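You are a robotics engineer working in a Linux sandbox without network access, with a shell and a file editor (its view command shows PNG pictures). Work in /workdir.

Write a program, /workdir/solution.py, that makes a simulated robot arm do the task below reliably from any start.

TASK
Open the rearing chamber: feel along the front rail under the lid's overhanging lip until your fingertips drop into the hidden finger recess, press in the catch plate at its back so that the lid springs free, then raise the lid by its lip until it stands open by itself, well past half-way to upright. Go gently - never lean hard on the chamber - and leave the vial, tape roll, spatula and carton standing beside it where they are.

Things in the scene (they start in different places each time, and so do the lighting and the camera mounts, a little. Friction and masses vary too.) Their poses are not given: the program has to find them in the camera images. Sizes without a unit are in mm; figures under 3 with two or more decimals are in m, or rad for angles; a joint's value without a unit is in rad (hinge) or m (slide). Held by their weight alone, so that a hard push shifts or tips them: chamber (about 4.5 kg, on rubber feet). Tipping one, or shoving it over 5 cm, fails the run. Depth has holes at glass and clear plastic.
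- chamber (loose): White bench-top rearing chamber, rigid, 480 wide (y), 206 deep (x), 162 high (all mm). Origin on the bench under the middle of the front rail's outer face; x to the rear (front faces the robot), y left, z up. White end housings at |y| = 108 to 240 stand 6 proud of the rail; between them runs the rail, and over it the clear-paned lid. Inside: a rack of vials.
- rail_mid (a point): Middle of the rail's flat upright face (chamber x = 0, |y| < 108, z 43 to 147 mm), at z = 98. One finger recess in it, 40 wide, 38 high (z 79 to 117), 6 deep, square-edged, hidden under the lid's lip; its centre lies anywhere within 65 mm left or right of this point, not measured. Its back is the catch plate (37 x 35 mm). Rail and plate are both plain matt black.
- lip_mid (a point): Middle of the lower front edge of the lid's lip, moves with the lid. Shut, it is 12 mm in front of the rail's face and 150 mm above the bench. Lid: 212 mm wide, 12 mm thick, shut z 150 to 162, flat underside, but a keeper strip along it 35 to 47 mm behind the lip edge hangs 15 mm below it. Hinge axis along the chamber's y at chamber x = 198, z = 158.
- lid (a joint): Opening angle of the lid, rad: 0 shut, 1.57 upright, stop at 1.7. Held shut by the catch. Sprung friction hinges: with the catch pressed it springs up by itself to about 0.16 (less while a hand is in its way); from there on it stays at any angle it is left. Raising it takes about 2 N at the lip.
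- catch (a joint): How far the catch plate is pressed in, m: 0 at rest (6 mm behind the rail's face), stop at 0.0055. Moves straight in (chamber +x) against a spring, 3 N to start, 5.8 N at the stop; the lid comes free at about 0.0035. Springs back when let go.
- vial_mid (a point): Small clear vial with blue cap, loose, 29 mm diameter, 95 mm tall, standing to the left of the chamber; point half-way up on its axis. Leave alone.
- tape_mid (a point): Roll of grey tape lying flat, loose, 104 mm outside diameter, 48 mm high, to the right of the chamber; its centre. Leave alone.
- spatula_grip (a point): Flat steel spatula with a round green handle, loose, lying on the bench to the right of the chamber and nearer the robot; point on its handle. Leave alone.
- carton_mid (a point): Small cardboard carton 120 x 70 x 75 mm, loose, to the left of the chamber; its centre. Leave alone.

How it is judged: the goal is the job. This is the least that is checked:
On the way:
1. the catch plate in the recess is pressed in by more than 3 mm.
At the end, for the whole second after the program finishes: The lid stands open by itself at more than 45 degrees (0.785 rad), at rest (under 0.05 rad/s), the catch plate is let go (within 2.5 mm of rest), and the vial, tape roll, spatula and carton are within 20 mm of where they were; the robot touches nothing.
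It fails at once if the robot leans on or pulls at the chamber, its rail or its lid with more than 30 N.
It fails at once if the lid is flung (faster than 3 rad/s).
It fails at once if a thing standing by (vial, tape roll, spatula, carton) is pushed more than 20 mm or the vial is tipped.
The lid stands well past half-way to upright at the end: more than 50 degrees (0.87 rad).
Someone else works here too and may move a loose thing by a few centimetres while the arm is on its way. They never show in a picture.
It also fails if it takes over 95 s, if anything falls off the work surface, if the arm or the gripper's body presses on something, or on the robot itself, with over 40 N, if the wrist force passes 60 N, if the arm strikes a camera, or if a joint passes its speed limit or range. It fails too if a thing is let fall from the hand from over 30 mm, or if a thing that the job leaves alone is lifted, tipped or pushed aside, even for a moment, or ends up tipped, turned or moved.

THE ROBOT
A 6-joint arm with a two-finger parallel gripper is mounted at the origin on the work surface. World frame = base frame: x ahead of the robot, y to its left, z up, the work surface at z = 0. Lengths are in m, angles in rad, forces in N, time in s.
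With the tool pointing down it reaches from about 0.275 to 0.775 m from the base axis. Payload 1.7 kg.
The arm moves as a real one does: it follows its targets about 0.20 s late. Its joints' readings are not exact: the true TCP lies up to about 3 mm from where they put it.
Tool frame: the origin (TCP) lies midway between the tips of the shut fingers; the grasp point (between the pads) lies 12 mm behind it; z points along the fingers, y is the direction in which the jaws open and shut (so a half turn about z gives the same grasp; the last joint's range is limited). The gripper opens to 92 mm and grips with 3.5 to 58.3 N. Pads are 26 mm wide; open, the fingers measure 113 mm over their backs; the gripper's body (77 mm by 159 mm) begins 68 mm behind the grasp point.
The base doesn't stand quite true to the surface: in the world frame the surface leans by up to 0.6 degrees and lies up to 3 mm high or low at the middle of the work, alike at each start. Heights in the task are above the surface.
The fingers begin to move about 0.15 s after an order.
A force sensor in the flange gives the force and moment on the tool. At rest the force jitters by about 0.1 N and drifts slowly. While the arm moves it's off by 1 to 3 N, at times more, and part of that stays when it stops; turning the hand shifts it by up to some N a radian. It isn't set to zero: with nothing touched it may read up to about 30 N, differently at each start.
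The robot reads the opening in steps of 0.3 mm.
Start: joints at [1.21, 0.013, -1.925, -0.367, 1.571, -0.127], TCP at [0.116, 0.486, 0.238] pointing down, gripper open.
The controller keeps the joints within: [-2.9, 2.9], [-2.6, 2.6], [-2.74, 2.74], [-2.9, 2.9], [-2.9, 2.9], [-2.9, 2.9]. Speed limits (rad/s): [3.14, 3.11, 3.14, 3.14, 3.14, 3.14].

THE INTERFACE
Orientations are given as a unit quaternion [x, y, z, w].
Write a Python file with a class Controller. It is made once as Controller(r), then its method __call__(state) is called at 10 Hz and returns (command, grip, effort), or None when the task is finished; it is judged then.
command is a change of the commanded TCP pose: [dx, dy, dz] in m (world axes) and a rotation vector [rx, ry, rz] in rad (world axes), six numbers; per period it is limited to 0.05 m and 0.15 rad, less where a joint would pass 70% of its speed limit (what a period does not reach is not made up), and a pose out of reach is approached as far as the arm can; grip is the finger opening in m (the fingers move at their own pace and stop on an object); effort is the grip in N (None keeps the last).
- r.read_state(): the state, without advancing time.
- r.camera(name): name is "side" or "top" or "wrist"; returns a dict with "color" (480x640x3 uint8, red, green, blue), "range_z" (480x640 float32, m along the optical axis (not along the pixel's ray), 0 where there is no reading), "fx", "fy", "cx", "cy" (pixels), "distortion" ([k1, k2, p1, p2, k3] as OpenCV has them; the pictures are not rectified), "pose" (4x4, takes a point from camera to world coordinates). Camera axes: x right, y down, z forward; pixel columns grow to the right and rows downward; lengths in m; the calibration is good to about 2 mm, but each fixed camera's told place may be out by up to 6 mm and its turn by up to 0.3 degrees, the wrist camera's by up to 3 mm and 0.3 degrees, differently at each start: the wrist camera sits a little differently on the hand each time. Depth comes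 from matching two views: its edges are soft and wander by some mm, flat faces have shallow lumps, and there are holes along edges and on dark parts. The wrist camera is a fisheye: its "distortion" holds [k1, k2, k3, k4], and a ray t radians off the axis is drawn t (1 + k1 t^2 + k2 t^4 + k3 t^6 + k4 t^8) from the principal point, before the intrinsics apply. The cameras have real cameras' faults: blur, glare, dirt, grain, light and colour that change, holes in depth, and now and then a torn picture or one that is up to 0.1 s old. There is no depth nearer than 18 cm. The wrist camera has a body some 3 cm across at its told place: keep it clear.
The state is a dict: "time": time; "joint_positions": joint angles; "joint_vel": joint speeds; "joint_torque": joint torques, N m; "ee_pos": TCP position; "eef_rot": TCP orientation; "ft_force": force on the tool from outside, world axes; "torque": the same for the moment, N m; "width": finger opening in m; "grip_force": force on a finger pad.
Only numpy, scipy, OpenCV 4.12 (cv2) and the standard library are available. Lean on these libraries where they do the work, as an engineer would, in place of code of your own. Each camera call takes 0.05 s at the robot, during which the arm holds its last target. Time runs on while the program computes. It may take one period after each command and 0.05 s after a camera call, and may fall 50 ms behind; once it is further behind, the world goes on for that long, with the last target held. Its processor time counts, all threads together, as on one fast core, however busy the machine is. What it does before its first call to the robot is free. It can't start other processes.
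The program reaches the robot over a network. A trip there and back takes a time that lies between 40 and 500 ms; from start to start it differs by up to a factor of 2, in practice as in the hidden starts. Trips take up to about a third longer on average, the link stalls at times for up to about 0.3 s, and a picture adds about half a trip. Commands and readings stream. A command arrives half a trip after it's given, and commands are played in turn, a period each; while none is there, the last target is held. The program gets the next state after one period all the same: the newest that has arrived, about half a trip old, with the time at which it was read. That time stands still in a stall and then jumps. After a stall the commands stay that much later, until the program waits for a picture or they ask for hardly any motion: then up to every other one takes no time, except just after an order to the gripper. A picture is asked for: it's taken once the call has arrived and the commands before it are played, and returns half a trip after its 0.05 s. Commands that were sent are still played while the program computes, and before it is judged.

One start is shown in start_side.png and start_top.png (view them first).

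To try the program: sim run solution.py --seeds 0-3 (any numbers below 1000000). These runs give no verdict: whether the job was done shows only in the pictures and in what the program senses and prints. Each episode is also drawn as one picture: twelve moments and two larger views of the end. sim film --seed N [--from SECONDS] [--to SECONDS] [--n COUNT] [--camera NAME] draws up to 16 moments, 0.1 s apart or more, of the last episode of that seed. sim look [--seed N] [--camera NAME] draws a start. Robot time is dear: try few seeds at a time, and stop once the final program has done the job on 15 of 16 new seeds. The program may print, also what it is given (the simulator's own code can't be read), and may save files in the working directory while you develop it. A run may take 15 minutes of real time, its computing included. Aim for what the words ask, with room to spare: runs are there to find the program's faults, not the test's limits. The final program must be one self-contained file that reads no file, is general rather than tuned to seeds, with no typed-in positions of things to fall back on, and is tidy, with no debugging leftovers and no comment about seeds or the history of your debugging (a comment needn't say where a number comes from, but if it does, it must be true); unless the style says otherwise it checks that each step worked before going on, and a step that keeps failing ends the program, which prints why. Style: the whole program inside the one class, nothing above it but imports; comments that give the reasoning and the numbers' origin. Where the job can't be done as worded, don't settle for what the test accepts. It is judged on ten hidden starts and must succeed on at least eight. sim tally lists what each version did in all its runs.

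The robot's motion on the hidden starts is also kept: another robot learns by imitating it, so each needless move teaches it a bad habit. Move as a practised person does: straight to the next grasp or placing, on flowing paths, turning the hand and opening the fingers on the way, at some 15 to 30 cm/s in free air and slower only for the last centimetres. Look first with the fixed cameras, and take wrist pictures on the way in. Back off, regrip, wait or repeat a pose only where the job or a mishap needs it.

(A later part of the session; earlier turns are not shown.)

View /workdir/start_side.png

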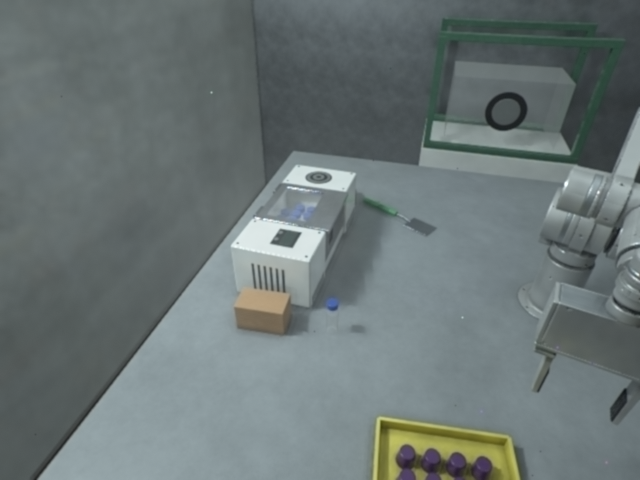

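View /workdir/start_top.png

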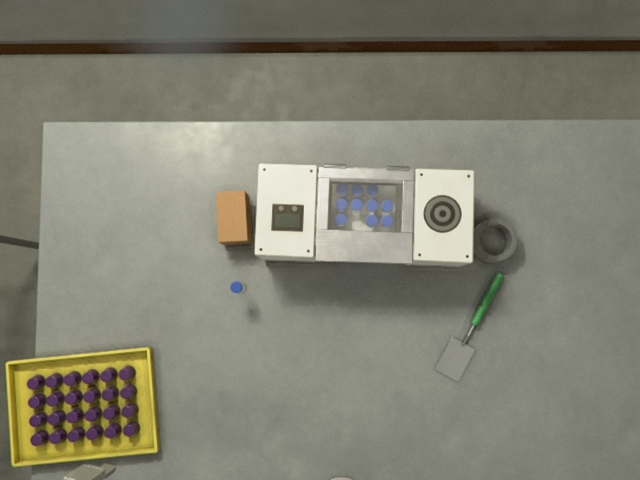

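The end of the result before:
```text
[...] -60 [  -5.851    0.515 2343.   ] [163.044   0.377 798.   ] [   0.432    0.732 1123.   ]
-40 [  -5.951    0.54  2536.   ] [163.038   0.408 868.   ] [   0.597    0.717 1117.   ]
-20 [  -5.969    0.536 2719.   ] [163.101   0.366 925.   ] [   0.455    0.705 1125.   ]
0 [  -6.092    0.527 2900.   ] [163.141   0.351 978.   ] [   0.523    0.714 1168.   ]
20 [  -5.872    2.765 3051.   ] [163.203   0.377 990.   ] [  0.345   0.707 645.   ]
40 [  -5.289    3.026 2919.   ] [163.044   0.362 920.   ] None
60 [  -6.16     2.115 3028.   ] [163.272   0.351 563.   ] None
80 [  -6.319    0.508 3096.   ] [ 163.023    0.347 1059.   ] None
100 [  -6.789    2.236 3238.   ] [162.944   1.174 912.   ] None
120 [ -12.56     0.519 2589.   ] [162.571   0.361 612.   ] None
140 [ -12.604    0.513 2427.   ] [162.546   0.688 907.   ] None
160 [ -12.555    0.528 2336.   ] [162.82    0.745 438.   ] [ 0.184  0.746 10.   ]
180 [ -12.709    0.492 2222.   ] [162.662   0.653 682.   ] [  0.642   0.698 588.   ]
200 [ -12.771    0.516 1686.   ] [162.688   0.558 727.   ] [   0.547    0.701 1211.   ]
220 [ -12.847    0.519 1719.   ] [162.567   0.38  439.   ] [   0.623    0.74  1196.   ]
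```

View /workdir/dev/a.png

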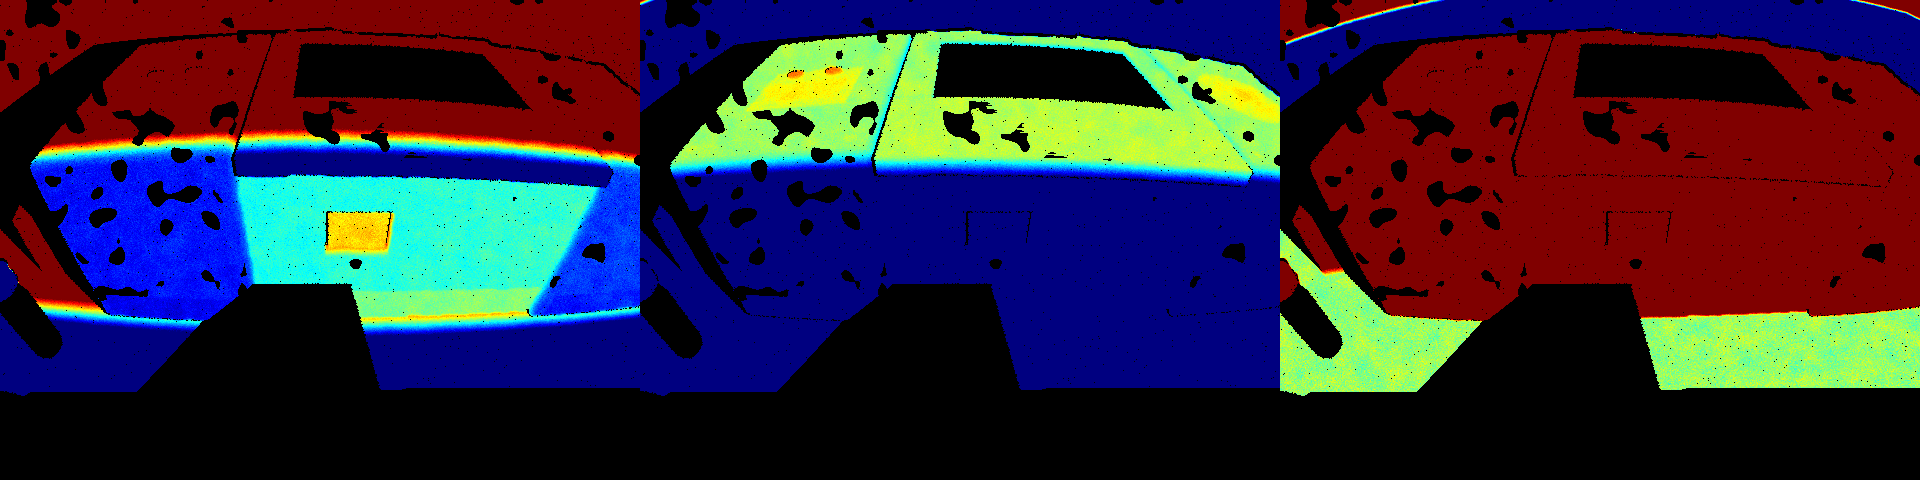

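```bash
cd /workdir; cat > solution.py <<'E'
import cv2
import numpy as np
from scipy.interpolate import CubicSpline
from scipy.spatial.transform import Rotation


class Controller:
    """Opens the rearing chamber with the shut fingers.

    The cameras find the chamber; the recess is found by feel. The fingertips
    land on the rail's left end, slide right until the contact force vanishes,
    press the catch, then come up under the sprung lip and follow its arc.

    The steps are generators that yield one command per period. Positions are in
    the chamber's frame unless called world, and "tip" is the upper edge of the
    fingertips, which leads when the hand is tilted down.
    """

    class StepFailed(Exception):
        """A step did not have the effect it should have had."""

    PERIOD = 0.1
    TRIES = 3

    # The chamber, from the task's description.
    LENGTH, DEPTH, HEIGHT = 0.480, 0.206, 0.162
    RAIL_HALF = 0.108
    HOUSING_PROUD = 0.006
    HINGE_X, HINGE_Z = 0.198, 0.158
    LID_REACH = 0.210           # hinge to lip: 198 + 12 mm
    LID_UNDERSIDE = 0.008       # below the hinge axis: 158 - 150 mm

    # Tilted 43 degrees down, the wrist stays some 10 cm over the bench and the
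    # gripper's body 15 mm off the lip. Flatter, joint 4 nears its limit.
    TILT = 0.75
    TIP_OFFSET = 0.009          # TCP to tip
    # Pressed home, the tilted fingers fill about 11 mm above and 12 mm below
    # the tip, so this height centres them in the recess (z 79 to 117 mm).
    FEEL_Z = 0.099
    # The recess ends at |y| = 85 mm at most and the shut fingertips are about
    # 20 mm wide: here they always meet the rail, 13 mm short of the housing.
    FEEL_Y = 0.085
    # Far enough for wrist depth (none under 18 cm), and to stay clear if the
    # chamber is moved by a few cm meanwhile.
    LOOKOUT = np.array([-0.075, FEEL_Y, 0.125])

    FEEL_FORCE = 5.0            # N: well above the sensor's 1 N error at a slide
    FORCE_LIMIT = 18.0          # N: give a step up well short of the 30 N allowed
    OPEN_ANGLE = 1.22           # 70 degrees, for the 50 asked

    def __init__(self, r):
        self.robot = r
        self.state = r.read_state()
        self.fresh = True
        # Commands are increments, so the commanded pose is tracked here.
        self.target = np.array(self.state["ee_pos"])
        self.target_rot = Rotation.from_quat(self.state["eef_rot"])
        self.zero = np.array(self.state["ft_force"])
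        self.frame = None       # (origin, rotation) of the chamber, best estimate
        self.top_frame = None   # the same with the top camera's own errors
        self.steps = self.job()

    def __call__(self, state):
        self.fresh = state["time"] > self.state["time"]
        self.state = state
        try:
            return next(self.steps), 0.0, 20.0
        except StopIteration:
            return None
        except self.StepFailed as why:
            print(f"Giving up: {why}")
            return None

    # ------------------------------------------------------------------ the job

    def job(self):
        self.frame = self.top_frame = self.find_chamber()
        yield from self.swing_to_lookout()
        yield from self.retry(self.release_lid, self.back_to_lookout)
        yield from self.retry(self.raise_lid, self.back_from_lid)
        print(f"The lid stands open at {np.degrees(self.lid):.0f} degrees.")

    def retry(self, step, back_off):
        """Run a step; after a mishap get clear of the chamber and try again."""
        for _ in range(self.TRIES):
            try:
                return (yield from step())
            except self.StepFailed as why:
                reason = str(why)
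                print(f"{step.__name__}: {reason}")
            yield from back_off()
        raise self.StepFailed(f"{step.__name__} failed {self.TRIES} times: {reason}")

    def swing_to_lookout(self):
        """One arc about the base (a chord would fold the arm past its elbow's
        limit), turning the hand on the way and sinking only past the vial."""
        start, goal = self.target, self.tcp_for(self.LOOKOUT)
        u = np.linspace(0, 1, 12)
        radius = np.interp(u, [0, 1], [np.hypot(*p[:2]) for p in (start, goal)])
        azimuth = np.interp(u, [0, 1], [np.arctan2(p[1], p[0]) for p in (start, goal)])
        height = start[2] + (goal[2] - start[2]) * u ** 3
        path = np.c_[radius * np.cos(azimuth), radius * np.sin(azimuth), height]
        yield from self.glide(path[1:], 0.28)

    def release_lid(self):
        # Look again: the chamber may have been moved while the arm was under way.
        # The top picture comes first, which lets the hand settle for its own.
        self.frame = self.top_frame = self.find_chamber()
        self.frame = self.refine_chamber()
        yield from self.land_on_rail()
        rail_x = yield from self.feel_for_recess()
        yield from self.press_catch(rail_x)

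    def back_to_lookout(self):
        tip = self.commanded_tip()
        out = [[min(tip[0], 0) - 0.02, tip[1], tip[2]]] if tip[0] > -0.04 else []
        yield from self.glide(self.tcp_for(out + [self.LOOKOUT]), 0.15)
        yield from self.settle()

    def land_on_rail(self):
        """Move up to 7 mm from the rail (the wrist camera's place may be out by
        3 mm, its calibration by 2 mm) and creep the rest."""
        near = [[-0.025, self.FEEL_Y, self.FEEL_Z + 0.002], [-0.007, self.FEEL_Y, self.FEEL_Z]]
        yield from self.glide(self.tcp_for(near), [0.15, 0.03])
        if not (yield from self.creep_to_contact(0.007, self.FEEL_Y)):
            raise self.StepFailed("the rail is not where the cameras put it")
        # Touch gives the rail's distance better than the cameras do.
        origin, turn = self.frame
        self.frame = origin + turn.apply([self.tip()[0], 0, 0]), turn

    def creep_to_contact(self, limit_x, y):
        """Advance towards limit_x, easing sideways to y. True on contact.

        Contact is stiff (some 10 N/mm) and is reported about 0.4 s late. The
        target is therefore kept within 1.4 mm of the last position read, which
        bounds the force whatever the delay. The sensor's offset changes with
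        motion, so contact is a step against the latest free readings.
        """
        free = [self.state["ft_force"]]
        for _ in range(80):
            self.zero = np.median(free[-5:], axis=0)
            tip, goal = self.tip(), self.commanded_tip()
            if -self.force()[0] > 2.0 and tip[0] > goal[0] - 0.002:
                return True
            if tip[0] > limit_x:
                return False
            if self.fresh:
                free.append(self.state["ft_force"])
            goal[0] += np.clip(tip[0] + 0.0014 - goal[0], 0, 0.0005)
            goal[1] += np.clip(y - goal[1], -0.002, 0.002)
            yield self.command(self.tcp_for(goal))
        raise self.StepFailed("the hand does not advance")

    def feel_for_recess(self):
        """Slide right until the tips drop in. Returns the rail's x at that place."""
        for _ in range(6):
            edge = yield from self.slide_while_touching()
            # The 20 mm tips come free as they clear the near side of the 40 mm
            # recess, so its middle is 10 mm on. If they meet something within
            # 2.5 mm there, they had only lifted off the rail: slide on.
            if not (yield from self.creep_to_contact(edge[0] + 0.0025, edge[1] - 0.010)):
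                return edge[0]
        raise self.StepFailed("the fingertips keep losing the rail")

    def slide_while_touching(self):
        """Slide with a light force on the rail. Returns where contact ended."""
        last = self.tip()
        goal = self.commanded_tip()
        goal[0] = last[0] + 0.0003      # take back what the creep overshot
        for n in range(250):
            tip, force = self.tip(), self.checked_force()
            if n > 3 and -force[0] < 1.5 and np.linalg.norm(force) < 2.5:
                return last
            if tip[1] < -self.FEEL_Y + 0.010:
                break
            last = tip
            # The force loop starts once the readings show the first command.
            # At 10 N/mm its gain removes an eighth of the error per period,
            # about a third of what the delay allows.
            if self.fresh and n > 4:
                goal[0] += 1.2e-5 * np.clip(self.FEEL_FORCE + force[0], -8, 8)
            # 25 mm/s, and never so far ahead of the readings that the tips
            # could cross the recess (20 mm of play) before the drop is felt.
            goal[1] -= np.clip(goal[1] - tip[1] + 0.014, 0, min(0.0025, 0.0006 * (n + 1)))
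            yield self.command(self.tcp_for(goal))
        raise self.StepFailed("no recess felt along the rail")

    def press_catch(self, rail_x):
        """Press the plate, and hold it until the lid is seen to have sprung."""
        # The plate lies 6 mm deep, frees the lid 3.5 mm on and stops at 5.5 mm.
        # The arm gives about 0.6 mm, so this depth presses it nearly 5 mm.
        depth = rail_x + 0.0115
        goal = self.commanded_tip()
        for _ in range(60):
            tip = self.tip()
            if tip[0] > depth - 0.001 or -self.checked_force()[0] > 10.0:
                break
            goal[0] = min(depth, goal[0] + np.clip(tip[0] + 0.0024 - goal[0], 0, 0.0008))
            yield self.command(self.tcp_for(goal))
        for _ in range(5):
            self.lid = self.lid_angle("top", self.top_frame)
            if self.lid > 0.09:         # shut reads about 0.02, sprung about 0.18
                return
            yield self.command(self.target)
        raise self.StepFailed("the catch did not free the lid")

    def raise_lid(self):
        """Come up under the lip, carry it round its hinge, and draw away."""
        x, y, z = self.commanded_tip()
        if self.lid < 0.3:
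            # Out of the recess, up in front of the rail, and in over its top
            # (z = 147 mm). The tip joins the arc before it meets the lip, so
            # that friction cannot drag the lid towards its hinge.
            way = [[-0.009, y, self.FEEL_Z + 0.008], [-0.014, y, 0.130], [-0.005, y, 0.155]]
            first = 0.1
        else:
            first = self.lid - 0.15
            way = [self.under_lip(first, y, -0.02)]
        arc = [self.under_lip(a, y) for a in np.linspace(first, self.OPEN_ANGLE, 10)]
        speeds = [0.08] * (len(way) + 1) + [0.15] * (len(arc) - 1)
        yield from self.glide(self.tcp_for(way + arc), speeds, guarded=True)
        # 8 cm back, the lid is far enough away for the wrist camera's depth.
        yield from self.glide(self.tcp_for([arc[-1] - [0.08, 0, 0]]), 0.2)
        yield from self.settle()
        self.lid = self.lid_angle("wrist", self.frame)
        if self.lid < 1.0:
            raise self.StepFailed(f"the lid stands at only {np.degrees(self.lid):.0f} degrees")

    def back_from_lid(self):
        tip = self.commanded_tip()
        if np.hypot(self.HINGE_X - tip[0], tip[2] - self.HINGE_Z) < self.LID_REACH + 0.01:
            yield from self.glide(self.tcp_for([tip - [0.08, 0, 0]]), 0.15)
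        yield from self.settle()

    def under_lip(self, angle, y, inset=0.016):
        """Point on the lid's underside; by default about half-way from the lip's
        edge to the keeper strip, which begins 35 mm behind it."""
        reach, c, s = self.LID_REACH - inset, np.cos(angle), np.sin(angle)
        return np.array([self.HINGE_X - reach * c - self.LID_UNDERSIDE * s, y,
                         self.HINGE_Z + reach * s - self.LID_UNDERSIDE * c])

    # ------------------------------------------------------------------- seeing

    def cloud(self, camera):
        """World points of every other pixel, and which of them have a reading."""
        shot = self.robot.camera(camera)
        depth = shot["range_z"][::2, ::2]
        rows, cols = np.indices(depth.shape) * 2.0
        pixels = np.stack([cols, rows], axis=-1).reshape(-1, 1, 2)
        matrix = np.array([[shot["fx"], 0, shot["cx"]], [0, shot["fy"], shot["cy"]], [0, 0, 1]])
        undistort = cv2.fisheye.undistortPoints if camera == "wrist" else cv2.undistortPoints
        rays = undistort(pixels, matrix, np.asarray(shot["distortion"], float))
        points = np.dstack([rays.reshape(*depth.shape, 2) * depth[..., None], depth])
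        return points @ shot["pose"][:3, :3].T + shot["pose"][:3, 3], depth > 0

    def points_in(self, frame, camera):
        points, valid = self.cloud(camera)
        origin, turn = frame
        return ((points[valid] - origin) @ turn.as_matrix()).T

    def find_chamber(self):
        """Rough frame, to about 1 cm: the top camera's patch of the chamber's
        height and outline. A torn picture fails the size test and is retaken."""
        for _ in range(5):
            points, valid = self.cloud("top")
            level = np.uint8(valid & (abs(points[..., 2] - self.HEIGHT) < 0.022))
            count, labels, stats, _ = cv2.connectedComponentsWithStats(level, connectivity=4)
            if count < 2:
                continue
            patch = points[labels == 1 + stats[1:, cv2.CC_STAT_AREA].argmax()]
            centre, size, angle = cv2.minAreaRect(np.float32(patch[:, :2]))
            if abs(max(size) - self.LENGTH) > 0.025 or abs(min(size) - self.DEPTH) > 0.025:
                continue
            # x runs along the short side, away from the robot.
            yaw = np.radians(angle) + (np.pi / 2 if size[0] > size[1] else 0)
            turn = Rotation.from_euler("z", (yaw + np.pi / 2) % np.pi - np.pi / 2)
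            front = turn.apply([self.HOUSING_PROUD - self.DEPTH / 2, 0, 0])
            return np.r_[centre, 0] + front, turn
        raise self.StepFailed("the top camera shows no chamber")

    def refine_chamber(self):
        """Correct the frame with the wrist camera's depth, which shares the arm's
        errors: the front gives distance and yaw, its two steps up to the
        housings the sideways place, and the top the height."""
        origin, turn = self.frame
        for _ in range(3):
            x, y, z = self.points_in(self.frame, "wrist")
            top = z[(abs(z - self.HEIGHT) < 0.015) & (abs(x - 0.07) < 0.05) & (abs(y) < 0.2)]
            front = (abs(z - 0.095) < 0.040) & (abs(x) < 0.028) & (abs(y) < 0.21)
            x, y = x[front], y[front]
            if len(top) < 100 or len(x) < 1000:
                continue
            # Start from the rough frame; the shrinking band sheds the recess.
            shifts = np.arange(-0.025, 0.025, 0.001)
            housing = self.HOUSING_PROUD * (abs(y - shifts[:, None]) > self.RAIL_HALF)
            best, inliers = len(shifts) // 2, np.ones(len(x), bool)
            for band in (0.005, 0.003, 0.002):
                slope, offset = np.polyfit(y[inliers], (x + housing[best])[inliers], 1)
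                misfit = np.minimum(abs(x + housing - offset - slope * y), band)
                best = misfit.sum(axis=1).argmin()
                inliers = misfit[best] < band
            if inliers.mean() > 0.75 and abs(slope) < 0.04 and 0 < best < len(shifts) - 1:
                shift = [offset + slope * shifts[best], shifts[best], np.median(top) - self.HEIGHT]
                return origin + turn.apply(shift), turn * Rotation.from_euler("z", -slope)
        raise self.StepFailed("the wrist camera cannot make out the rail")

    def lid_angle(self, camera, frame):
        """Median angle about the hinge of the points on the lid's opaque front band."""
        for _ in range(3):
            x, y, z = self.points_in(frame, camera)
            out, up = self.HINGE_X - x, z - self.HINGE_Z
            band = (abs(y) < 0.1) & (abs(np.hypot(out, up) - 0.175) < 0.025) & (up > -0.004)
            if band.sum() > 50:
                return float(np.median(np.arctan2(up[band], out[band])))
        raise self.StepFailed(f"the {camera} camera cannot make out the lid")

    # ------------------------------------------------------- moving and feeling

    def hand_rot(self):
        """Facing the rail and tilted down, jaws level, camera on top."""
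        c, s = np.cos(self.TILT), np.sin(self.TILT)
        return self.frame[1] * Rotation.from_matrix([[s, 0, c], [0, -1, 0], [c, 0, -s]])

    def tcp_for(self, tip):
        """World position of the TCP that puts the tip there (one point or many)."""
        origin, turn = self.frame
        return origin + turn.apply(tip) - self.hand_rot().apply([self.TIP_OFFSET, 0, 0])

    def tip_for(self, tcp):
        return self.frame[1].apply(tcp - self.tcp_for([0, 0, 0]), inverse=True)

    def tip(self):
        return self.tip_for(self.state["ee_pos"])

    def commanded_tip(self):
        return self.tip_for(self.target)

    def force(self):
        return self.frame[1].apply(self.state["ft_force"] - self.zero, inverse=True)

    def checked_force(self):
        force = self.force()
        if np.linalg.norm(force) > self.FORCE_LIMIT:
            raise self.StepFailed(f"the hand meets {np.linalg.norm(force):.0f} N")
        return force

    def command(self, position, rot=None):
        rot = self.target_rot if rot is None else rot
        change = np.r_[position - self.target, (rot * self.target_rot.inv()).as_rotvec()]
        self.target, self.target_rot = np.array(position), rot
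        return change

    def glide(self, waypoints, speeds, guarded=False):
        """Follow a spline through world waypoints from rest to rest, turning the
        hand to face the rail on the way. speeds: one for all, or one for each."""
        points = np.vstack([self.target, waypoints])
        knots = np.r_[0, np.cumsum(np.linalg.norm(np.diff(points, axis=0), axis=1) + 1e-6)]
        along = np.linspace(0, knots[-1], 400)
        middle = (along[1:] + along[:-1]) / 2
        cruise = np.interp(middle, knots[1:], np.broadcast_to(speeds, len(knots) - 1))
        ramp = np.sqrt(2 * 0.5 * np.minimum(middle, knots[-1] - middle))    # 0.5 m/s^2
        times = np.r_[0, np.cumsum(np.diff(along) / np.minimum(cruise, ramp))]
        spline = CubicSpline(knots, points, bc_type="natural")
        start_rot = self.target_rot
        turn = (self.hand_rot() * start_rot.inv()).as_rotvec()
        for t in np.linspace(0, times[-1], int(times[-1] / self.PERIOD) + 2)[1:]:
            if guarded:
                self.checked_force()
            s = np.interp(t, times, along)
            yield self.command(spline(s), Rotation.from_rotvec(turn * s / knots[-1]) * start_rot)

    def settle(self):
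        """Let the lagging arm reach its target."""
        for _ in range(15):
            if np.linalg.norm(self.state["ee_pos"] - self.target) < 0.004:
                return
            yield self.command(self.target)
E
cat > dev/wrap.py <<'E'

import pickle, sys
_Base=Controller
class Controller(_Base):
    def __init__(s,r):
        s.log=[];s.pics=[];s.notes=[]
        class R:
            def camera(_,n):
                c=r.camera(n); s.pics.append((n,c)); return c
            read_state=staticmethod(r.read_state)
        super().__init__(R()); s.k=int(abs(s.state['ft_force'][0])*1e4)
    def fr(s,n,f):
        print(n,'t=%.1f'%s.state['time'],np.round(f[0]*1e3,1),round(f[1].as_rotvec()[2],4)); return f
    def find_chamber(s): return s.fr('top',super().find_chamber())
    def refine_chamber(s): return s.fr('wrist',super().refine_chamber())
    def land_on_rail(s):
        o=s.frame[0]; yield from super().land_on_rail(); print('touch t=%.1f dx=%.1f'%(s.state['time'],s.frame[1].inv().apply(s.frame[0]-o)[0]*1e3))
    def slide_while_touching(s):
        e=yield from super().slide_while_touching(); print('edge t=%.1f'%s.state['time'],np.round(e*1e3,1)); return e
    def lid_angle(s,c,f):
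        a=super().lid_angle(c,f); print('lid',c,'t=%.1f %.3f'%(s.state['time'],a)); return a
    def __call__(s,st):
        c=super().__call__(st)
        g=s.steps;n=[]
        while g is not None and g.gi_frame is not None:
            n.append(g.gi_code.co_name); g=g.gi_yieldfrom
        n=[x for x in n if x!='glide']
        if s.frame is not None: s.log.append((n[-1] if n else '',st['time'],s.commanded_tip(),s.tip(),s.force(),st['joint_positions'],s.frame))
        if c is None:
            pickle.dump((s.log,s.pics),open(f'/workdir/dev/log_{s.k}.pkl','wb'))
            pk={}
            for l in s.log: pk[l[0]]=max(pk.get(l[0],0),round(float(np.linalg.norm(l[4])),1))
            print('log',s.k,pk,'qmax',np.abs([l[5] for l in s.log]).max(0).round(2))
        return c
E
cat > dev/show.py <<'E'
import pickle,numpy as np,sys
np.set_printoptions(precision=2,suppress=True,linewidth=200,floatmode='fixed')
log,pics=pickle.load(open(f'dev/log_{sys.argv[1]}.pkl','rb'))
a,b=(float(x) for x in sys.argv[2:4])
for l in log:
    if a<=l[1]<=b: print(l[0][:8],'%.2f'%l[1],l[2]*1e3,l[3]*1e3,l[4])
E
cat solution.py dev/wrap.py > dev/t.py; sim run dev/t.py --seeds 0
```

```text
seed 0: ran (17.58 s)
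  peaks (forces smoothed over 0.04 s; joint_speed as a share of its limit): {'wrist_N': 16.29, 'joint_speed': 0.33}
  printed:
    top t=0.0 [606.  -41.8   0. ] -0.2893
    top t=3.0 [607.4 -40.6   0. ] -0.3024
    wrist t=3.0 [600.8 -42.8   1.8] -0.2864
    touch t=7.0 dx=0.4
    edge t=8.9 [ 0.4 54.  98.3]
    lid top t=11.8 0.160
    lid wrist t=16.1 1.145
    The lid stands open at 66 degrees.
    log 53947 {'swing_to_lookout': 7.4, 'land_on_rail': 9.6, 'creep_to_contact': 1.9, 'slide_while_touching': 15.9, 'press_catch': 6.1, 'raise_lid': 8.9, 'settle': 1.5, '': 0.6} qmax [1.21 1.06 2.3  2.32 1.57 0.28]
seed 0 drawn, picture: /workdir/pics/film_6_0.png
1 run
```

```bash
cd /workdir; python3 dev/show.py 53947 2.5 18
```

View /workdir/pics/film_6_0.png

```text
swing_to 2.53 [-95.25 119.81 144.81] [-160.37  206.53  191.44] [ 1.60 -4.11  3.98]
swing_to 2.63 [-86.68 105.40 136.68] [-143.40  186.32  181.32] [ 4.54 -3.56  3.49]
swing_to 2.73 [-80.57  94.79 130.62] [-126.77  166.19  171.71] [ 5.38 -2.12  1.70]
swing_to 2.83 [-76.72  88.03 126.74] [-111.91  146.16  161.36] [ 4.81 -2.76  3.76]
swing_to 2.94 [-75.00  85.00 125.00] [-98.94 126.26 150.23] [ 5.66 -3.22  3.54]
land_on_ 3.03 [-67.77  87.41 121.73] [-85.43 114.77 140.35] [ 5.59 -5.44  5.52]
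land_on_ 3.53 [-61.77  86.93 117.85] [-70.29  88.39 124.89] [ 4.29 -4.58  4.01]
land_on_ 3.62 [-51.87  86.18 111.84] [-70.02  88.20 124.60] [ 4.02 -5.01  3.85]
land_on_ 3.73 [-39.32  85.45 105.55] [-68.60  87.75 123.82] [ 3.51 -5.26  4.17]
land_on_ 3.81 [-26.26  85.02 101.27] [-65.49  87.54 122.52] [ 4.26 -5.32  4.00]
land_on_ 3.92 [-15.68  84.95  99.66] [-57.62  87.01 117.17] [ 3.62 -4.86  3.80]
land_on_ 4.03 [-9.56 84.98 99.17] [-47.61  86.30 111.14] [ 3.35 -4.94  4.82]
land_on_ 4.12 [-7.00 85.00 99.00] [-37.22  85.73 106.33] [ 4.80 -6.34  3.71]
creep_to 4.23 [-7.00 85.00 99.00] [-24.96  85.26 102.45] [0.00 0.00 0.00]
creep_to 4.33 [-7.00 85.00 99.00] [-16.11  85.06 100.84] [-0.82  0.75 -0.39]
creep_to 4.42 [-7.00 85.00 99.00] [-11.11  85.03 100.18] [-0.80  0.87 -0.46]
creep_to 4.53 [-7.00 85.00 99.00] [-8.59 85.11 99.96] [-0.04  0.96  0.00]
creep_to 4.62 [-6.50 85.00 99.00] [-7.77 85.20 99.72] [-0.28 -0.27 -0.03]
creep_to 4.73 [-6.00 85.00 99.00] [-7.40 85.28 99.61] [ 0.15 -0.07  0.11]
creep_to 4.83 [-5.81 85.00 99.00] [-7.21 85.28 99.56] [-0.22  0.08 -0.19]
creep_to 4.92 [-5.52 85.00 99.00] [-6.92 85.28 99.50] [-0.03 -0.10 -0.07]
creep_to 5.03 [-5.02 85.00 99.00] [-6.42 85.26 99.51] [-0.01 -0.02 -0.22]
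creep_to 5.12 [-4.70 85.00 99.00] [-6.10 85.25 99.51] [-0.23 -0.03  0.01]
creep_to 5.22 [-4.38 85.00 99.00] [-5.78 85.22 99.49] [ 0.10 -0.05  0.01]
creep_to 5.31 [-4.08 85.00 99.00] [-5.48 85.24 99.47] [ 0.11 -0.15 -0.29]
creep_to 5.42 [-3.62 85.00 99.00] [-5.02 85.24 99.50] [-0.07 -0.04 -0.03]
creep_to 5.53 [-3.27 85.00 99.00] [-4.67 85.23 99.49] [ 0.05 -0.25  0.11]
creep_to 5.63 [-2.92 85.00 99.00] [-4.32 85.23 99.49] [-0.25  0.09  0.08]
creep_to 5.72 [-2.59 85.00 99.00] [-3.99 85.24 99.47] [ 0.27 -0.10  0.20]
creep_to 5.83 [-2.18 85.00 99.00] [-3.58 85.24 99.49] [ 0.07  0.21 -0.28]
creep_to 5.93 [-1.83 85.00 99.00] [-3.23 85.23 99.49] [ 0.25  0.46 -0.15]
creep_to 6.03 [-1.52 85.00 99.00] [-2.92 85.24 99.49] [0.02 0.24 0.06]
creep_to 6.13 [-1.13 85.00 99.00] [-2.53 85.24 99.49] [-0.27 -0.06 -0.21]
creep_to 6.23 [-0.76 85.00 99.00] [-2.16 85.24 99.48] [-0.18 -0.16  0.08]
creep_to 6.32 [-0.47 85.00 99.00] [-1.87 85.24 99.47] [ 0.05 -0.13 -0.07]
creep_to 6.43 [-0.05 85.00 99.00] [-1.45 85.22 99.49] [-0.11 -0.06  0.02]
creep_to 6.52 [ 0.26 85.00 99.00] [-1.14 85.24 99.49] [-0.01 -0.14 -0.07]
creep_to 6.63 [ 0.67 85.00 99.00] [-0.73 85.23 99.50] [-0.10  0.31  0.22]
creep_to 6.73 [ 1.01 85.00 99.00] [-0.39 85.23 99.49] [0.21 0.19 0.23]
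creep_to 6.83 [ 1.35 85.00 99.00] [-0.05 85.25 99.51] [0.19 0.27 0.10]
creep_to 6.92 [ 1.64 85.00 99.00] [ 0.24 85.24 99.48] [-1.85 -0.14  0.26]
slide_wh 7.03 [ 0.30 84.40 99.00] [-0.00 85.28 99.42] [-4.91 -0.77  1.05]
slide_wh 7.13 [ 0.30 83.20 99.00] [ 0.17 85.31 99.39] [-9.23 -1.59  2.31]
slide_wh 7.22 [ 0.30 81.40 99.00] [ 0.28 85.32 99.39] [-11.23  -1.78   3.08]
slide_wh 7.32 [ 0.30 79.00 99.00] [ 0.29 85.31 99.36] [-11.82  -1.69   3.42]
slide_wh 7.42 [ 0.30 76.50 99.00] [ 0.38 85.26 99.32] [-15.08  -0.45   4.86]
slide_wh 7.53 [ 0.20 74.00 99.00] [ 0.37 85.12 99.36] [-13.35   3.46   4.24]
slide_wh 7.63 [ 0.15 71.50 99.00] [ 0.23 84.75 99.33] [-9.55  8.49  3.06]
slide_wh 7.72 [ 0.11 69.43 99.00] [ 0.15 83.43 99.10] [-8.03  8.63  1.23]
slide_wh 7.83 [ 0.09 66.93 99.00] [ 0.10 80.55 98.75] [-7.13  7.65  0.33]
slide_wh 7.92 [ 0.06 64.43 99.00] [ 0.07 77.85 98.57] [-7.03  7.64  0.78]
slide_wh 8.03 [ 0.04 61.93 99.00] [ 0.04 75.35 98.45] [-6.59  6.76 -0.16]
slide_wh 8.13 [ 0.03 59.43 99.00] [ 0.03 72.73 98.38] [-6.42  6.57 -0.22]
slide_wh 8.23 [ 0.01 56.93 99.00] [ 0.02 70.17 98.32] [-6.17  6.25  0.56]
slide_wh 8.32 [ 0.00 54.43 99.00] [ 0.07 67.93 98.29] [-5.80  5.74  0.23]
slide_wh 8.43 [ 0.00 51.93 99.00] [ 0.14 64.96 98.29] [-5.01  4.93  0.14]
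slide_wh 8.52 [-0.00 49.43 99.00] [ 0.19 62.57 98.27] [-5.40  5.63 -0.18]
slide_wh 8.63 [ 0.00 46.93 99.00] [ 0.17 59.64 98.23] [-4.67  4.63 -0.74]
slide_wh 8.72 [ 0.01 44.43 99.00] [ 0.20 57.45 98.23] [-4.33  4.66  0.51]
slide_wh 8.83 [ 0.03 41.93 99.00] [ 0.37 54.03 98.27] [-3.16  3.28 -0.61]
creep_to 8.92 [ 0.53 43.93 99.00] [ 0.73 50.68 98.59] [0.00 0.00 0.00]
creep_to 9.03 [ 1.03 44.03 99.00] [ 0.66 47.09 98.73] [ 0.17 -0.02 -0.01]
creep_to 9.13 [ 1.53 44.03 99.00] [ 0.28 44.26 98.51] [ 0.31  0.11 -0.20]
creep_to 9.23 [ 1.65 44.03 99.00] [ 0.25 43.47 98.40] [ 0.14  0.33 -0.42]
creep_to 9.32 [ 1.65 44.03 99.00] [ 0.24 43.51 98.40] [ 0.15  0.35 -0.48]
creep_to 9.43 [ 1.66 44.03 99.00] [ 0.26 43.52 98.43] [-0.06  0.34 -0.00]
creep_to 9.53 [ 2.15 44.03 99.00] [ 0.75 43.66 98.95] [ 0.43 -0.03 -0.58]
creep_to 9.62 [ 2.58 44.03 99.00] [ 1.18 43.81 99.08] [0.31 0.09 0.32]
creep_to 9.72 [ 2.78 44.03 99.00] [ 1.38 43.85 99.04] [-0.20 -0.38 -0.09]
creep_to 9.82 [ 2.95 44.03 99.00] [ 1.55 43.88 99.00] [ 0.01 -0.20 -0.09]
creep_to 9.93 [ 3.34 44.03 99.00] [ 1.94 44.03 99.06] [ 0.18 -0.00  0.03]
creep_to 10.02 [ 3.70 44.03 99.00] [ 2.30 44.13 99.16] [-0.67 -0.29  0.16]
creep_to 10.13 [ 4.02 44.03 99.00] [ 2.62 44.25 99.22] [ 0.08 -0.06 -0.06]
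creep_to 10.22 [ 4.23 44.03 99.00] [ 2.83 44.32 99.24] [-0.48  0.21  0.33]
press_ca 10.32 [ 5.03 44.03 99.00] [ 3.12 44.43 99.32] [-0.11 -0.39  0.07]
press_ca 10.43 [ 5.83 44.03 99.00] [ 3.52 44.57 99.44] [ 0.02 -0.10  0.03]
press_ca 10.52 [ 6.17 44.03 99.00] [ 3.77 44.64 99.49] [-0.22  0.13  0.02]
press_ca 10.61 [ 6.45 44.03 99.00] [ 4.05 44.76 99.55] [-0.18 -0.22 -0.06]
press_ca 10.72 [ 7.17 44.03 99.00] [ 4.77 44.86 99.74] [-0.14 -0.23  0.15]
press_ca 10.81 [ 7.84 44.03 99.00] [ 5.44 44.67 99.92] [-0.32 -0.28  0.30]
press_ca 10.93 [ 8.27 44.03 99.00] [ 5.87 44.63 99.94] [-4.13  0.23  0.39]
press_ca 11.03 [ 8.65 44.03 99.00] [ 6.25 44.64 99.95] [-4.25  0.35  0.48]
press_ca 11.12 [ 9.35 44.03 99.00] [  6.95  44.60 100.00] [-4.54  0.29 -0.73]
press_ca 11.23 [10.04 44.03 99.00] [  7.64  44.58 100.09] [-4.83  1.09 -1.80]
press_ca 11.32 [10.50 44.03 99.00] [  8.10  44.55 100.14] [-5.32  0.71 -2.59]
press_ca 11.42 [10.97 44.03 99.00] [  8.57  44.54 100.20] [-5.09  0.52 -3.41]
press_ca 11.53 [11.68 44.03 99.00] [  9.28  44.51 100.14] [-5.43  1.11 -2.05]
press_ca 11.63 [11.87 44.03 99.00] [  9.94  44.52 100.11] [-5.69  1.08 -1.26]
press_ca 11.73 [11.87 44.03 99.00] [ 10.44  44.54 100.10] [-5.29  1.31 -1.70]
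raise_li 11.83 [ 8.33 44.03 99.65] [ 10.97  44.52 100.10] [-6.03  1.15 -1.79]
raise_li 12.15 [  0.77  44.03 101.44] [ 11.70  44.56 100.06] [-8.78  0.90 -0.87]
raise_li 12.26 [ -6.15  44.03 104.57] [ 11.71  44.55 100.06] [-8.76  0.95 -0.87]
raise_li 12.34 [-11.01  44.03 109.80] [11.17 44.46 99.91] [-4.92  2.84  1.66]
raise_li 12.44 [-13.57  44.03 117.09] [ 7.16 43.44 99.52] [-3.90  3.62  1.19]
raise_li 12.54 [-14.25  44.03 125.40] [  1.07  41.24 100.77] [ 0.04  0.61 -0.03]
raise_li 12.65 [-13.52  44.03 133.67] [ -5.64  41.76 105.52] [0.00 0.28 0.08]
raise_li 12.74 [-11.66  44.03 141.36] [ -9.61  42.75 111.31] [-0.16 -0.33  0.22]
raise_li 12.83 [ -8.75  44.03 148.52] [-11.91  43.51 119.32] [-0.92 -0.16  0.63]
raise_li 12.95 [ -4.84  44.03 155.24] [-12.80  44.01 128.38] [-0.10 -0.62  0.29]
raise_li 13.05 [ -0.27  44.03 161.68] [-12.08  44.23 136.27] [ 0.08 -0.39  0.07]
raise_li 13.14 [  3.70  44.03 168.31] [-10.51  44.67 143.05] [ 0.34 -0.66  0.08]
raise_li 13.26 [  5.95  44.03 176.40] [ -7.82  45.67 150.52] [-0.34  0.24 -0.18]
raise_li 13.33 [  6.73  44.03 187.92] [ -5.85  46.27 154.58] [-0.43  0.17 -0.33]
raise_li 13.45 [  8.58  44.03 202.23] [ -0.74  45.93 162.47] [-0.68  0.90  0.91]
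raise_li 13.54 [ 12.75  44.03 216.20] [  2.66  45.39 169.22] [-1.37  1.04 -0.96]
raise_li 13.66 [ 17.73  44.03 229.92] [  5.78  45.08 180.61] [-3.16 -0.24 -0.63]
raise_li 13.75 [ 23.55  44.03 243.29] [  8.11  45.05 192.33] [-0.90  0.28 -0.74]
raise_li 13.85 [ 30.46  44.03 256.15] [ 10.63  44.90 205.31] [-0.87  0.05 -0.52]
raise_li 13.95 [ 38.32  44.03 268.45] [ 13.82  44.69 217.79] [-1.69 -0.52 -1.02]
raise_li 14.06 [ 47.06  44.03 280.14] [ 19.34  44.66 232.46] [-0.73  1.13 -1.18]
raise_li 14.13 [ 56.66  44.03 291.13] [ 23.84  44.66 242.41] [-0.59  0.03 -1.99]
raise_li 14.25 [ 67.06  44.03 301.37] [ 31.87  44.65 257.22] [ 0.15 -0.35 -2.38]
raise_li 14.36 [ 78.20  44.03 310.79] [ 40.34  44.63 270.25] [-0.33 -0.62 -2.43]
raise_li 14.45 [ 90.00  44.03 319.40] [ 48.05  44.56 280.19] [-0.63 -0.29 -3.20]
raise_li 14.55 [102.44  44.03 327.02] [ 57.46  44.49 290.76] [-0.73 -0.63 -2.73]
raise_li 14.66 [113.68  44.03 332.74] [ 68.70  44.42 301.65] [-1.90 -1.41 -3.04]
raise_li 14.76 [120.86  44.03 336.08] [ 79.61  44.56 312.82] [-1.26 -0.12 -2.88]
raise_li 14.85 [123.82  44.03 337.44] [ 90.23  44.68 322.96] [-1.95 -0.29 -3.65]
raise_li 14.96 [120.99  44.03 337.44] [102.73  44.65 331.13] [-1.76 -0.52 -2.21]
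raise_li 15.04 [113.39  44.03 337.44] [110.85  44.62 335.46] [-2.05 -0.62 -2.81]
raise_li 15.15 [101.00  44.03 337.44] [117.95  44.56 338.97] [-2.15  0.16 -2.61]
raise_li 15.24 [ 83.82  44.03 337.44] [120.06  44.53 339.76] [-1.28  0.44 -0.96]
raise_li 15.35 [ 66.64  44.03 337.44] [118.39  44.19 337.37] [ 1.02 -0.31 -0.74]
raise_li 15.45 [ 54.25  44.03 337.44] [110.86  42.36 335.31] [0.91 0.99 0.54]
raise_li 15.56 [ 46.65  44.03 337.44] [ 97.37  40.94 335.48] [ 0.83 -1.14  0.10]
raise_li 15.65 [ 43.82  44.03 337.44] [ 83.26  40.93 335.93] [ 1.56 -1.11 -0.46]
settle 15.74 [ 43.82  44.03 337.44] [ 69.64  41.07 336.24] [1.21 0.49 0.65]
settle 15.84 [ 43.82  44.03 337.44] [ 57.91  41.15 336.58] [-0.01  0.70 -0.13]
settle 15.96 [ 43.82  44.03 337.44] [ 49.54  41.46 337.05] [-0.08  0.33 -0.32]
 16.06 [ 43.82  44.03 337.44] [ 46.39  42.43 337.52] [ 0.56 -0.10  0.05]
```

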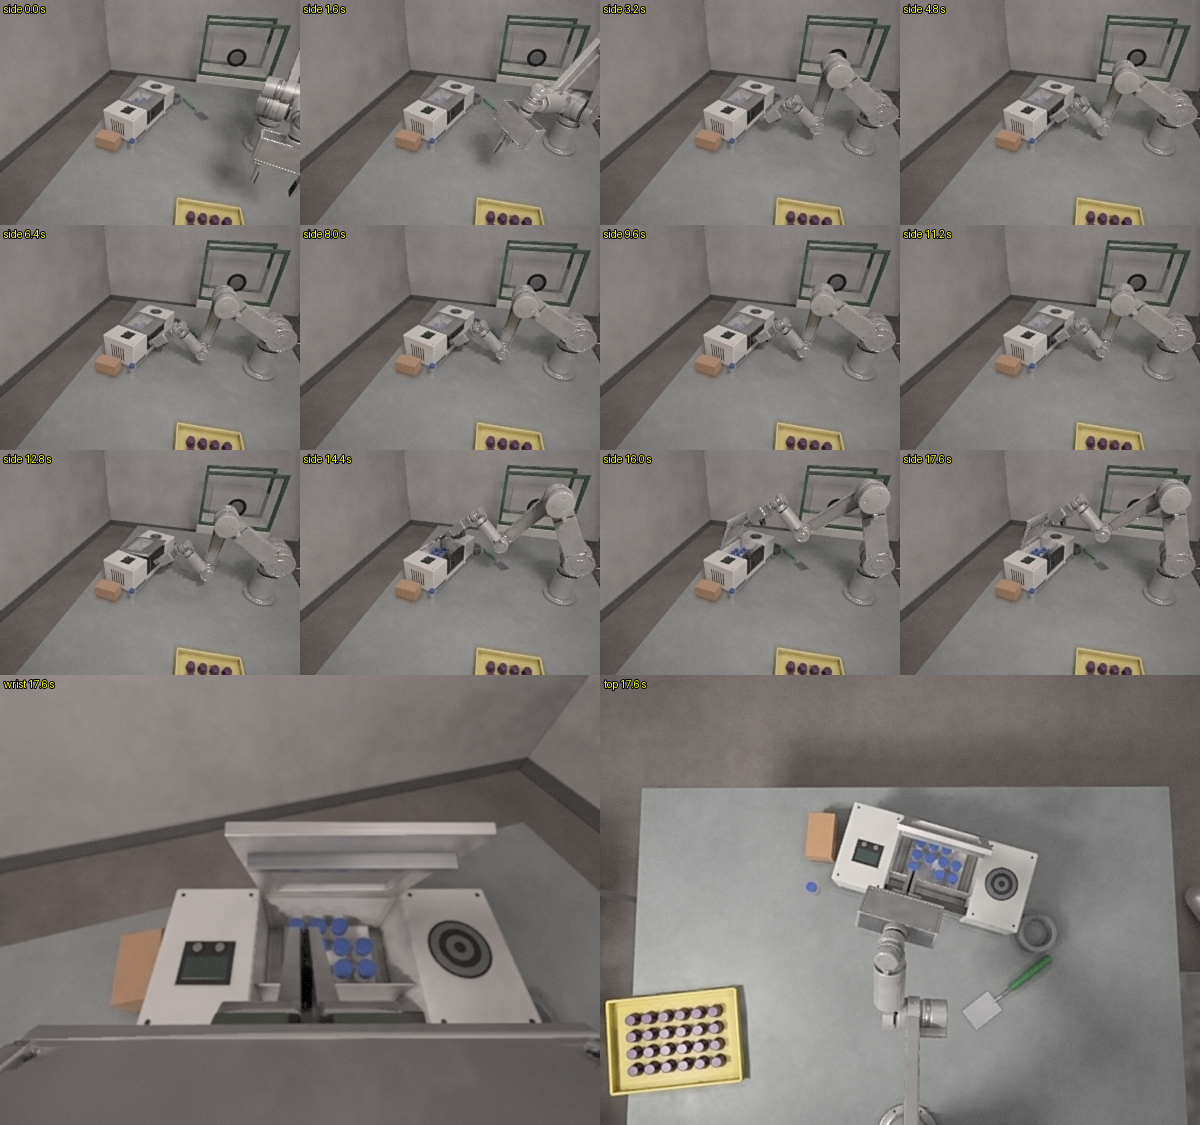

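```bash
cd /workdir; python3 - <<'E'
s=open('solution.py').read()
def rep(a,b):
    global s
    assert s.count(a)==1,a
    s=s.replace(a,b)
def between(a,b,new):
    global s
    i=s.index(a);j=s.index(b,i); s=s[:i]+new+s[j:]
between('        yield from self.retry(self.release_lid','    def swing_to_lookout','''        for _ in range(self.TRIES):
            try:
                if self.lid < self.SPRUNG:
                    yield from self.release_lid()
                yield from self.raise_lid()
                print(f"Done: the lid stands open at about {np.degrees(self.lid):.0f} degrees.")
                return
            except self.StepFailed as why:
                print(f"Step failed: {why}")
            yield from self.back_off()
        raise self.StepFailed(f"{self.TRIES} tries failed, for the reasons above")

    def back_off(self):
        """After a mishap: draw straight back, and see how the lid stands."""
        _, y, z = self.commanded_tip()
        yield from self.glide(self.tcp_for([[self.LOOKOUT[0], y, z]]), 0.15)
        yield from self.settle()
        # A steep lid is edge-on to the top camera, a low one too near the wrist's.
        self.lid = self.lid_angle("wrist" if z > 0.28 else "top")
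        if self.lid < self.SPRUNG:
            yield from self.glide(self.tcp_for([self.LOOKOUT]), 0.15)

''')
between('        # The top picture comes first','        self.frame = self.refine','''        self.frame = self.top_frame = self.find_chamber()
        # A picture can be 0.1 s old, so the hand must be all but still for its own.
        yield from self.settle()
''')
between('    def back_to_lookout','    def land_on_rail','')
between('    def back_from_lid','    def under_lip','')
rep('''    OPEN_ANGLE''','''    SPRUNG = 0.09               # rad: about half the 0.16 that the freed lid springs to
    OPEN_ANGLE''')
rep('''        self.steps =''','''        self.lid = 0.0          # the lid's angle when last seen
        self.steps =''')
rep('''self.lid_angle("top", self.top_frame)
            if self.lid > 0.09:         # shut reads about 0.02, sprung about 0.18''','''self.lid_angle("top")
            if self.lid > self.SPRUNG:''')
rep('self.lid_angle("wrist", self.frame)','self.lid_angle("wrist")')
between('    def lid_angle','        for _ in range(3):\n            x, y, z = self.points_in(frame','''    def lid_angle(self, camera):
        """Median angle about the hinge of the points on the lid's opaque front
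        band. The face in view lies off the axis: that is worth up to 4 degrees."""
        frame = self.top_frame if camera == "top" else self.frame
''')
between('        x, y, z = self.commanded_tip()\n        if self.lid < 0.3','        arc = [','''        x, y, _ = self.commanded_tip()
        # The tip joins the arc before it meets the lip, so that friction cannot
        # drag the lid towards its hinge.
        first = max(0.1, self.lid - 0.15)
        if x > -0.02:
            # Out of the recess, up in front of the rail, in over its top (147 mm).
            way = [[-0.009, y, self.FEEL_Z + 0.008], [-0.014, y, 0.130], [-0.005, y, 0.155]]
        else:
            # After backing off: in from outside the lip's circle, and from below.
            way = [self.under_lip(first - 0.15, y, inset=-0.04)]
''')
rep('''goal[0] = last[0] + 0.0003      # take back what the creep overshot''','''goal[0] = last[0] - 0.0001      # take back what the creep overshot''')
rep('0.0006 * (n + 1)','0.0004 * n')
rep('if n > 3 and -force','if n > 4 and -force')
rep('self.fresh and n > 4','self.fresh and n > 5')
rep('abs(slope) < 0.04','abs(slope) < 0.06')
rep('self.target) < 0.004','self.target) < 0.005')
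rep('rail_x + 0.0115','rail_x + 0.0113')
open('solution.py','w').write(s)
w=open('dev/wrap.py').read().replace('(s,c,f)','(s,c)').replace('lid_angle(c,f)','lid_angle(c)')
open('dev/wrap.py','w').write(w)
E
cat solution.py dev/wrap.py > dev/t.py; sim run dev/t.py --seeds 1-6
```

```text
seed 1: ran (19.55 s)
  peaks (forces smoothed over 0.04 s; joint_speed as a share of its limit): {'wrist_N': 15.08, 'joint_speed': 0.46}
  printed:
    top t=0.0 [589.8  88.5   0. ] 0.2727
    top t=2.6 [588.2  90.3   0. ] 0.2768
    wrist t=2.8 [595.4  80.9   1.4] 0.2711
    touch t=6.0 dx=-0.5
    edge t=8.3 [-0.2 54.3 97.9]
    edge t=11.8 [  0.  -10.7  99.2]
    lid top t=13.9 0.152
    lid wrist t=18.1 1.147
    Done: the lid stands open at about 66 degrees.
    log 15358 {'swing_to_lookout': 5.1, 'settle': 5.0, 'land_on_rail': 6.9, 'creep_to_contact': 4.1, 'slide_while_touching': 15.6, 'press_catch': 7.2, 'raise_lid': 9.1, '': 0.5} qmax [1.21 1.06 2.45 2.57 1.85 0.27]
seed 2: ran (19.22 s)
  peaks (forces smoothed over 0.04 s; joint_speed as a share of its limit): {'wrist_N': 13.77, 'joint_speed': 0.35}
  printed:
    top t=0.0 [589.6 -37.9   0. ] -0.2412
    top t=3.1 [589.7 -36.3   0. ] -0.2684
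    wrist t=3.4 [ 5.823e+02 -3.840e+01  2.000e-01] -0.2481
    touch t=7.0 dx=-0.5
    edge t=10.2 [ 0.5 27.2 99. ]
    lid top t=13.3 0.198
    lid wrist t=17.7 1.144
    Done: the lid stands open at about 66 degrees.
    log 4035 {'swing_to_lookout': 4.5, 'settle': 2.3, 'land_on_rail': 3.3, 'creep_to_contact': 2.1, 'slide_while_touching': 14.1, 'press_catch': 7.5, 'raise_lid': 7.9, '': 0.3} qmax [1.21 1.06 2.36 2.41 1.57 0.24]
seed 3: ran (22.65 s)
  peaks (forces smoothed over 0.04 s; joint_speed as a share of its limit): {'wrist_N': 15.12, 'joint_speed': 0.41}
  printed:
    top t=0.0 [576.5 -54.2   0. ] 0.0544
    top t=3.0 [574.9 -54.3   0. ] 0.0522
    wrist t=3.3 [574.4 -49.3   2.2] 0.0509
    touch t=7.0 dx=-0.7
    edge t=10.5 [-0.3 33.9 99.3]
    edge t=14.4 [ -0.1 -39.2  99.3]
    lid top t=16.9 0.187
    lid wrist t=21.1 1.151
    Done: the lid stands open at about 66 degrees.
    log 48891 {'swing_to_lookout': 3.5, 'settle': 2.3, 'land_on_rail': 2.6, 'creep_to_contact': 1.6, 'slide_while_touching': 14.3, 'press_catch': 5.3, 'raise_lid': 6.9, '': 0.2} qmax [1.21 1.06 2.5  2.65 1.91 0.34]
seed 4: ran (17.57 s)
  peaks (forces smoothed over 0.04 s; joint_speed as a share of its limit): {'wrist_N': 11.32, 'joint_speed': 0.33}
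  printed:
    top t=0.0 [615.1   5.2   0. ] -0.2502
    top t=3.0 [614.7   4.7   0. ] -0.2506
    wrist t=3.3 [6.2e+02 2.0e-01 1.4e+00] -0.2491
    touch t=6.2 dx=-3.7
    edge t=9.3 [ 0.2 27.5 98.5]
    lid top t=11.8 0.114
    lid wrist t=16.0 1.165
    Done: the lid stands open at about 67 degrees.
    log 121894 {'swing_to_lookout': 5.3, 'settle': 6.0, 'land_on_rail': 5.0, 'creep_to_contact': 1.5, 'slide_while_touching': 10.9, 'press_catch': 7.8, 'raise_lid': 8.1, '': 0.7} qmax [1.21 1.07 2.26 2.27 1.57 0.32]
seed 5: ran (19.62 s)
  peaks (forces smoothed over 0.04 s; joint_speed as a share of its limit): {'wrist_N': 11.81, 'joint_speed': 0.36}
  printed:
    top t=0.0 [608.8  55.5   0. ] -0.1261
    top t=2.8 [608.1  56.1   0. ] -0.1245
    wrist t=3.3 [613.   53.4   3.5] -0.1303
    touch t=5.8 dx=-3.8
    edge t=11.7 [  0.2 -40.5  96.8]
    lid top t=14.0 0.094
    lid wrist t=18.2 1.169
    Done: the lid stands open at about 67 degrees.
    log 23601 {'swing_to_lookout': 3.7, 'settle': 2.1, 'land_on_rail': 1.9, 'creep_to_contact': 2.2, 'slide_while_touching': 11.8, 'press_catch': 4.9, 'raise_lid': 5.8, '': 0.8} qmax [1.21 1.06 2.29 2.33 1.57 0.28]
seed 6: ran (16.79 s)
  peaks (forces smoothed over 0.04 s; joint_speed as a share of its limit): {'wrist_N': 11.1, 'joint_speed': 0.37}
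  printed:
    top t=0.0 [596.1 -29.9   0. ] -0.066
    top t=3.0 [596.3 -27.6   0. ] -0.0862
    wrist t=3.5 [596.2 -30.6   3.2] -0.0734
    touch t=7.1 dx=0.1
    edge t=8.2 [ 0.5 79.  98.8]
    lid top t=10.9 0.188
    lid wrist t=15.2 1.147
    Done: the lid stands open at about 66 degrees.
    log 53943 {'swing_to_lookout': 6.0, 'settle': 3.6, 'land_on_rail': 5.3, 'creep_to_contact': 1.5, 'slide_while_touching': 10.8, 'press_catch': 6.5, 'raise_lid': 7.0, '': 0.5} qmax [1.21 1.06 2.4  2.51 1.57 0.13]
seed 1 drawn, picture: /workdir/pics/film_12_1.png
seed 2 drawn, picture: /workdir/pics/film_12_2.png
seed 3 drawn, picture: /workdir/pics/film_12_3.png
seed 4 drawn, picture: /workdir/pics/film_12_4.png
seed 5 drawn, picture: /workdir/pics/film_12_5.png
seed 6 drawn, picture: /workdir/pics/film_12_6.png
6 run
```

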